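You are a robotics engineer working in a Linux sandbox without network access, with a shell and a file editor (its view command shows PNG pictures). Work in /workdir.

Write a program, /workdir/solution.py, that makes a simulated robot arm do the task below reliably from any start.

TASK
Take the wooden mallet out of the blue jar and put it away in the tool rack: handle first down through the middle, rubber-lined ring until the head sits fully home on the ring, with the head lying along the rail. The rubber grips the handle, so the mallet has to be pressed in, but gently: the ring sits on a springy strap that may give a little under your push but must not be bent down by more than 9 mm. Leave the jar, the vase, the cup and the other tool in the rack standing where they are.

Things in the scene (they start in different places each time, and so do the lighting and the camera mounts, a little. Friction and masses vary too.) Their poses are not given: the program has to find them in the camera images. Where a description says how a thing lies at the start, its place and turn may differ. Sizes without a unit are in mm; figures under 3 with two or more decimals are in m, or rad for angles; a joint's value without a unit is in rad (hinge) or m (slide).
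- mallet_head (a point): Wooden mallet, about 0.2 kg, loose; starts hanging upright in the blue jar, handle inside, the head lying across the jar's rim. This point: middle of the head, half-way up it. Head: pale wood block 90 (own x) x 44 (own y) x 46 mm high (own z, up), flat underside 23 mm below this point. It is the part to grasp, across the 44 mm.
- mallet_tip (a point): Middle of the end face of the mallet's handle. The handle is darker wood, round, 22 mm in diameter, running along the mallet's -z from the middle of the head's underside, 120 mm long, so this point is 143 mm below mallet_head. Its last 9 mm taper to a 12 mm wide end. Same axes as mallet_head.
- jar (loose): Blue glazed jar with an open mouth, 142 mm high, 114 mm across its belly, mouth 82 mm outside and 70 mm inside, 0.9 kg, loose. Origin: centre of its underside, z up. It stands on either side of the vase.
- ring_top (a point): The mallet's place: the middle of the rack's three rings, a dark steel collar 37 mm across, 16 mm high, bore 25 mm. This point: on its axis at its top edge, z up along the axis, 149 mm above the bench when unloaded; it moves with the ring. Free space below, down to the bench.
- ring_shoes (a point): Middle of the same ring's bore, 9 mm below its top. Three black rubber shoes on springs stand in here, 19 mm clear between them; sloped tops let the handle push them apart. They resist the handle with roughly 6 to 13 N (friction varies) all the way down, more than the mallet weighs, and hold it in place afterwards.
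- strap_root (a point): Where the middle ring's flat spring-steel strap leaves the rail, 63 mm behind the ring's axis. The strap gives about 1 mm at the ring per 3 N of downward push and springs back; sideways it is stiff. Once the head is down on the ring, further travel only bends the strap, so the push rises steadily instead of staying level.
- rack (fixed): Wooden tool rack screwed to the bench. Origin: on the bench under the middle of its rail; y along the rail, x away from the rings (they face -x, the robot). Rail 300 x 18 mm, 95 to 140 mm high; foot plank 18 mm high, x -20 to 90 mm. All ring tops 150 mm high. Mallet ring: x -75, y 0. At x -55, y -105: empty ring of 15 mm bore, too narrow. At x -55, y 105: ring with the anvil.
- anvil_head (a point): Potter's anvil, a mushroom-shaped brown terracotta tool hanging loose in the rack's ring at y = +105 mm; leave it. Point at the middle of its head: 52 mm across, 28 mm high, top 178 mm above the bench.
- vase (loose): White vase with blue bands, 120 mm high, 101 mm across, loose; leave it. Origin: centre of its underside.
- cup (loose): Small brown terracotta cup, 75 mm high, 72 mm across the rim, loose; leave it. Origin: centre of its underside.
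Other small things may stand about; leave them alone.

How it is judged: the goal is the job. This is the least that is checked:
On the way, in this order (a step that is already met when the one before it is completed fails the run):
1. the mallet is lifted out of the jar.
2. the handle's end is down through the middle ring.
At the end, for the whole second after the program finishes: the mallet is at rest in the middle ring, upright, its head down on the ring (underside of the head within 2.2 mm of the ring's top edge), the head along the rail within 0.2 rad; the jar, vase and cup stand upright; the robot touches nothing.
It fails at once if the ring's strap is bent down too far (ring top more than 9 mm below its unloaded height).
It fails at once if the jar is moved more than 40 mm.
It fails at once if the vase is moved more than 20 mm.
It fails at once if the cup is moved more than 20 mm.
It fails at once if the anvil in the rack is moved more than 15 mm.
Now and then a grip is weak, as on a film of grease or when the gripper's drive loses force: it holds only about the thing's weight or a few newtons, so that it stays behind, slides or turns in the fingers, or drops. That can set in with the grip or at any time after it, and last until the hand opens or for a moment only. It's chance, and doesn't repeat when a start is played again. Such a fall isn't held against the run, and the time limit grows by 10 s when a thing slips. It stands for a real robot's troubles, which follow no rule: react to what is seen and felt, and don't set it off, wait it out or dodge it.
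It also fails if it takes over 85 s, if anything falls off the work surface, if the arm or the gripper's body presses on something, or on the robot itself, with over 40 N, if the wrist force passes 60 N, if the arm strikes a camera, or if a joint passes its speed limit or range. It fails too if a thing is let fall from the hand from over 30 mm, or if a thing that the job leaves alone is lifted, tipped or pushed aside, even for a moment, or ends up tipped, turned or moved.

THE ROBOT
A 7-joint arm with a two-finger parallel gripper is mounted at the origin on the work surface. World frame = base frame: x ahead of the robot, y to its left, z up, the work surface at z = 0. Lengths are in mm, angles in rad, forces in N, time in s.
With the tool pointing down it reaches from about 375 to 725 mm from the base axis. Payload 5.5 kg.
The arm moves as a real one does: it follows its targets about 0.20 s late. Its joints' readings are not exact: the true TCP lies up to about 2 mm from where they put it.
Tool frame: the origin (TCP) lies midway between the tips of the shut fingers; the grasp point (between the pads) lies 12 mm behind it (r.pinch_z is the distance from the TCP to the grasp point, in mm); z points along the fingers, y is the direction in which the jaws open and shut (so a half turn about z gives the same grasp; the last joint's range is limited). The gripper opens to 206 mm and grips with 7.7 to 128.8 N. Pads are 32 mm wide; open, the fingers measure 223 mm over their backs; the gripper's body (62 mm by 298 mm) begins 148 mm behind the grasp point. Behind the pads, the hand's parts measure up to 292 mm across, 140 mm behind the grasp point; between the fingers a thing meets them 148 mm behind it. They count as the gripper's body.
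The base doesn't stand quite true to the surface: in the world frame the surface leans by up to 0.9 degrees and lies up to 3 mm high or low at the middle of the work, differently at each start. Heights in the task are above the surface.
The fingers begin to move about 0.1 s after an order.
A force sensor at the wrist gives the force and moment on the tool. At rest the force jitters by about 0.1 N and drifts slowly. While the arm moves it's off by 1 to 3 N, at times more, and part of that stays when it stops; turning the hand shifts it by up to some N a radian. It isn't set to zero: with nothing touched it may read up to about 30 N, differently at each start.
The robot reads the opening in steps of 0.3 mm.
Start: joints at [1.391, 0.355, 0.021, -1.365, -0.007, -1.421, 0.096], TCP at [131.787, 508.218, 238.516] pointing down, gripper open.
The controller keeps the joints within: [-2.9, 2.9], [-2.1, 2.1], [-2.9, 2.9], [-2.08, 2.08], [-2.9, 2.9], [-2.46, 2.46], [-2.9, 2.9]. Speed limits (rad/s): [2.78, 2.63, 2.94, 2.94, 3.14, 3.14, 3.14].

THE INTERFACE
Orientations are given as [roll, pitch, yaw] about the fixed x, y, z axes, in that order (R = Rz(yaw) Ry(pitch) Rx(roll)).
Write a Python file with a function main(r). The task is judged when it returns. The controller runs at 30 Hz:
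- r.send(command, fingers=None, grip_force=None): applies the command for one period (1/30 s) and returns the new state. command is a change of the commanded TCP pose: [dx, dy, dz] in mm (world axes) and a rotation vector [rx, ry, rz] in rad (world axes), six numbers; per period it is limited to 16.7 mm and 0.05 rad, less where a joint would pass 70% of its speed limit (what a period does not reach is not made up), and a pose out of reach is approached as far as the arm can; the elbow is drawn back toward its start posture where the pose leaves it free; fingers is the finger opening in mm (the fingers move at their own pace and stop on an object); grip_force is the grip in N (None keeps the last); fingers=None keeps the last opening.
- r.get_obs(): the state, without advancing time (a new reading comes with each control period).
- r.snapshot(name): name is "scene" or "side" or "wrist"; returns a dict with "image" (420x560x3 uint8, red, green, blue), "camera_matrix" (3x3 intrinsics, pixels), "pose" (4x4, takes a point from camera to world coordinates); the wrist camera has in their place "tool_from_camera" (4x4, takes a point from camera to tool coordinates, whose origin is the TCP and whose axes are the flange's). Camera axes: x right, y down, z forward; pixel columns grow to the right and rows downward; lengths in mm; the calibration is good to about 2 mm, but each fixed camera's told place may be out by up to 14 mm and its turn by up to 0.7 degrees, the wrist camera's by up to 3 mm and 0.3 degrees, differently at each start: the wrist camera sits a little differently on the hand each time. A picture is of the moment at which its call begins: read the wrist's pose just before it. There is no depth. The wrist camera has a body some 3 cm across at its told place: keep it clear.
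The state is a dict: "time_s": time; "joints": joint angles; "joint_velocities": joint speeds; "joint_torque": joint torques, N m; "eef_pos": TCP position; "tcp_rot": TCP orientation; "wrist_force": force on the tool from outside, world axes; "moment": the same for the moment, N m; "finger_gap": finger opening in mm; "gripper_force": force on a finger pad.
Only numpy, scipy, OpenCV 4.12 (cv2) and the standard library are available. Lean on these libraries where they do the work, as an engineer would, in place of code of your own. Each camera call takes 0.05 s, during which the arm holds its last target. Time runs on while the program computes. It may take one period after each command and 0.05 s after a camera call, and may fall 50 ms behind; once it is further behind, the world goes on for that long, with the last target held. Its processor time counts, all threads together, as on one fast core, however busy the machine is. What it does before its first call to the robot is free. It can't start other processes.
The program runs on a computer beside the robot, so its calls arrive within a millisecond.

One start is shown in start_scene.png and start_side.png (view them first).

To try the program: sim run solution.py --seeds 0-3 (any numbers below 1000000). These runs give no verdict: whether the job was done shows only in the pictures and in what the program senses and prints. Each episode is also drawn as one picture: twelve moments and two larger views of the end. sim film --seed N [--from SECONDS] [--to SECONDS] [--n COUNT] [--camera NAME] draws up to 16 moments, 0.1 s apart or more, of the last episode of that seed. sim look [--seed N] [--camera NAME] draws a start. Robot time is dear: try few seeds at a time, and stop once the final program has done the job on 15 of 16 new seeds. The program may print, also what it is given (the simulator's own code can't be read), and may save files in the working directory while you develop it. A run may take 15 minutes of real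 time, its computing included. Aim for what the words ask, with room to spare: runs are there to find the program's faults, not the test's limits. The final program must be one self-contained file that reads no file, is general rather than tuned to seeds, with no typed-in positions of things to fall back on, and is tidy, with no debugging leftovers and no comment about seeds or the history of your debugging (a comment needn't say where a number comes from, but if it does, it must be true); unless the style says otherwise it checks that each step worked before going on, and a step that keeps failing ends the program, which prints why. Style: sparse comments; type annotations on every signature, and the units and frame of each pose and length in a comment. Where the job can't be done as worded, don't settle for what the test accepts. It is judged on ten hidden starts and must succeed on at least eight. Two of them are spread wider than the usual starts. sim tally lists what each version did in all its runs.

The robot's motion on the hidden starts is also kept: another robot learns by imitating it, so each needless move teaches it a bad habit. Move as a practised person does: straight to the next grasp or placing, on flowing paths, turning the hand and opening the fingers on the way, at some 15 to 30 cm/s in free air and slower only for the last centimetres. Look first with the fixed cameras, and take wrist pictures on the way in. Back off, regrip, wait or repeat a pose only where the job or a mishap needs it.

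View /workdir/start_scene.png

View /workdir/start_side.png

```bash
cd /workdir; ls -la; sim --help; sim run --help; sim look --help; nproc; python3 -c "import cv2,scipy,sys;print(cv2.__version__,scipy.__version__,sys.version)"
```

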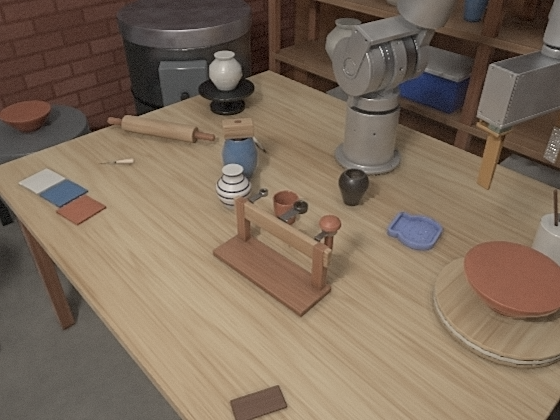

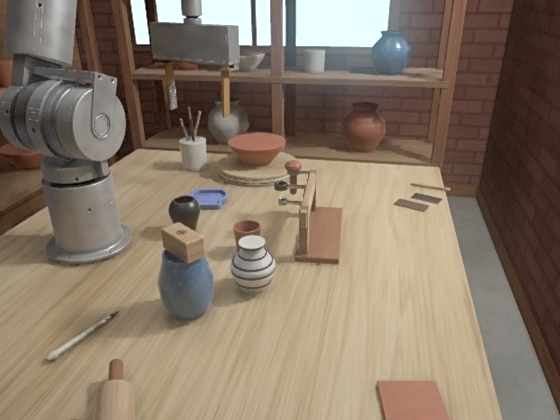

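```text
total 652
drwxr-xr-x  3 agent agent   4096 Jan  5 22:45 .
drwxr-xr-x 23 root  root    4096 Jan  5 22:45 ..
drwxr-xr-x  2 agent agent   4096 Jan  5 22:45 pics
-rw-r--r--  1 agent agent 349378 Jan  1  1970 start_scene.png
-rw-r--r--  1 agent agent 302881 Jan  1  1970 start_side.png
usage: sim [-h] {run,look,film,tally} ...

positional arguments:
  {run,look,film,tally}

options:
  -h, --help            show this help message and exit
usage: sim run [-h] [--seeds SEEDS] [--film] program

positional arguments:
  program

options:
  -h, --help     show this help message and exit
  --seeds SEEDS
  --film
usage: sim look [-h] [--seed SEED] [--camera CAMERA]

options:
  -h, --help       show this help message and exit
  --seed SEED
  --camera CAMERA
4
4.12.0 1.16.1 3.13.15 (main, Aug  5 2026, 12:25:43) [GCC 15.3.0]
```

```bash
cd /workdir; mkdir -p data dev; cat > dev/grab.py <<'E'
import pickle,glob,numpy as np
def main(r):
    d={n:r.snapshot(n) for n in ("scene","side","wrist")}
    d['obs']=r.get_obs()
    k=int(abs(d['scene']['pose'][0][3])*1000)
    pickle.dump(d,open(f'/workdir/data/start_{k}.pkl','wb'))
    np.set_printoptions(precision=3,suppress=True)
    print(k)
    for n in ("scene","side","wrist"):
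        print(n,{a:b for a,b in d[n].items() if a!='image'})
    print(d['obs'],r.pinch_z)
E
sim run dev/grab.py --seeds 0-1; ls data pics
```

```text
seed 0: ran (1.45 s)
  peaks (forces smoothed over 0.04 s; joint_speed as a share of its limit): {'wrist_N': 0.09, 'joint_speed': 0.0}
  printed:
    1167732
    scene {'camera_matrix': array([[492.958,   0.   , 271.91 ],
           [  0.   , 492.958, 198.765],
           [  0.   ,   0.   ,   1.   ]]), 'pose': array([[  -0.748,    0.386,   -0.54 , 1167.733],
           [   0.664,    0.458,   -0.592,  788.334],
           [   0.019,   -0.801,   -0.598,  872.117],
           [   0.   ,    0.   ,    0.   ,    1.   ]])}
    side {'camera_matrix': array([[465.054,   0.   , 280.445],
           [  0.   , 465.054, 213.375],
           [  0.   ,   0.   ,   1.   ]]), 'pose': array([[   0.975,    0.083,   -0.208,  736.468],
           [   0.223,   -0.427,    0.876, -968.028],
           [  -0.016,   -0.901,   -0.434,  620.463],
           [   0.   ,    0.   ,    0.   ,    1.   ]])}
    wrist {'camera_matrix': array([[317.223,   0.   , 281.843],
           [  0.   , 317.223, 206.069],
           [  0.   ,   0.   ,   1.   ]]), 'tool_from_camera': array([[   0.001,   -0.981,   -0.193,   70.6  ],
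           [   1.   ,    0.001,    0.   ,    0.59 ],
           [   0.   ,   -0.193,    0.981, -256.812],
           [   0.   ,    0.   ,    0.   ,    1.   ]])}
    {'time_s': 0.15, 'joints': array([ 1.392,  0.355,  0.021, -1.366, -0.007, -1.421,  0.096]), 'joint_velocities': array([-0.001,  0.   , -0.   , -0.   ,  0.   , -0.001, -0.001]), 'joint_torque': array([  0.016, -75.538,  -3.744,  39.072,  -2.116,  -0.065,   0.002]), 'eef_pos': array([131.661, 507.839, 238.103]), 'tcp_rot': array([-3.142,  0.001,  1.317]), 'wrist_force': array([  5.147,  10.023, -16.752]), 'moment': array([ 0.268, -0.313, -0.111]), 'gripper_force': 0.0, 'finger_gap': 205.755} 11.5
seed 1: ran (1.45 s)
  peaks (forces smoothed over 0.04 s; joint_speed as a share of its limit): {'wrist_N': 0.09, 'joint_speed': 0.0}
  printed:
    1165694
    scene {'camera_matrix': array([[492.958,   0.   , 271.91 ],
           [  0.   , 492.958, 198.765],
           [  0.   ,   0.   ,   1.   ]]), 'pose': array([[  -0.768,    0.387,   -0.51 , 1165.694],
           [   0.64 ,    0.455,   -0.619,  819.375],
           [  -0.007,   -0.802,   -0.597,  847.2  ],
           [   0.   ,    0.   ,    0.   ,    1.   ]])}
    side {'camera_matrix': array([[465.054,   0.   , 280.445],
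           [  0.   , 465.054, 213.375],
           [  0.   ,   0.   ,   1.   ]]), 'pose': array([[   0.968,    0.087,   -0.235,  760.731],
           [   0.25 ,   -0.42 ,    0.873, -965.698],
           [  -0.022,   -0.903,   -0.428,  620.586],
           [   0.   ,    0.   ,    0.   ,    1.   ]])}
    wrist {'camera_matrix': array([[317.223,   0.   , 281.843],
           [  0.   , 317.223, 206.069],
           [  0.   ,   0.   ,   1.   ]]), 'tool_from_camera': array([[   0.001,   -0.981,   -0.193,   70.6  ],
           [   1.   ,    0.001,    0.   ,    0.59 ],
           [   0.   ,   -0.193,    0.981, -256.814],
           [   0.   ,    0.   ,    0.   ,    1.   ]])}
    {'time_s': 0.15, 'joints': array([ 1.392,  0.355,  0.021, -1.366, -0.007, -1.421,  0.095]), 'joint_velocities': array([ 0.   , -0.002, -0.   , -0.   ,  0.001,  0.001,  0.   ]), 'joint_torque': array([ -1.046, -74.447,  -3.969,  39.243,  -2.205,   0.027,   0.007]), 'eef_pos': array([131.653, 507.838, 238.105]), 'tcp_rot': array([-3.142,  0.001,  1.317]), 'wrist_force': array([ 1.564, -9.421, -4.288]), 'moment': array([-0.114,  0.027, -0.11 ]), 'gripper_force': 0.0, 'finger_gap': 205.755} 11.5
2 run
data:
start_1165694.pkl
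start_1167732.pkl

pics:
```

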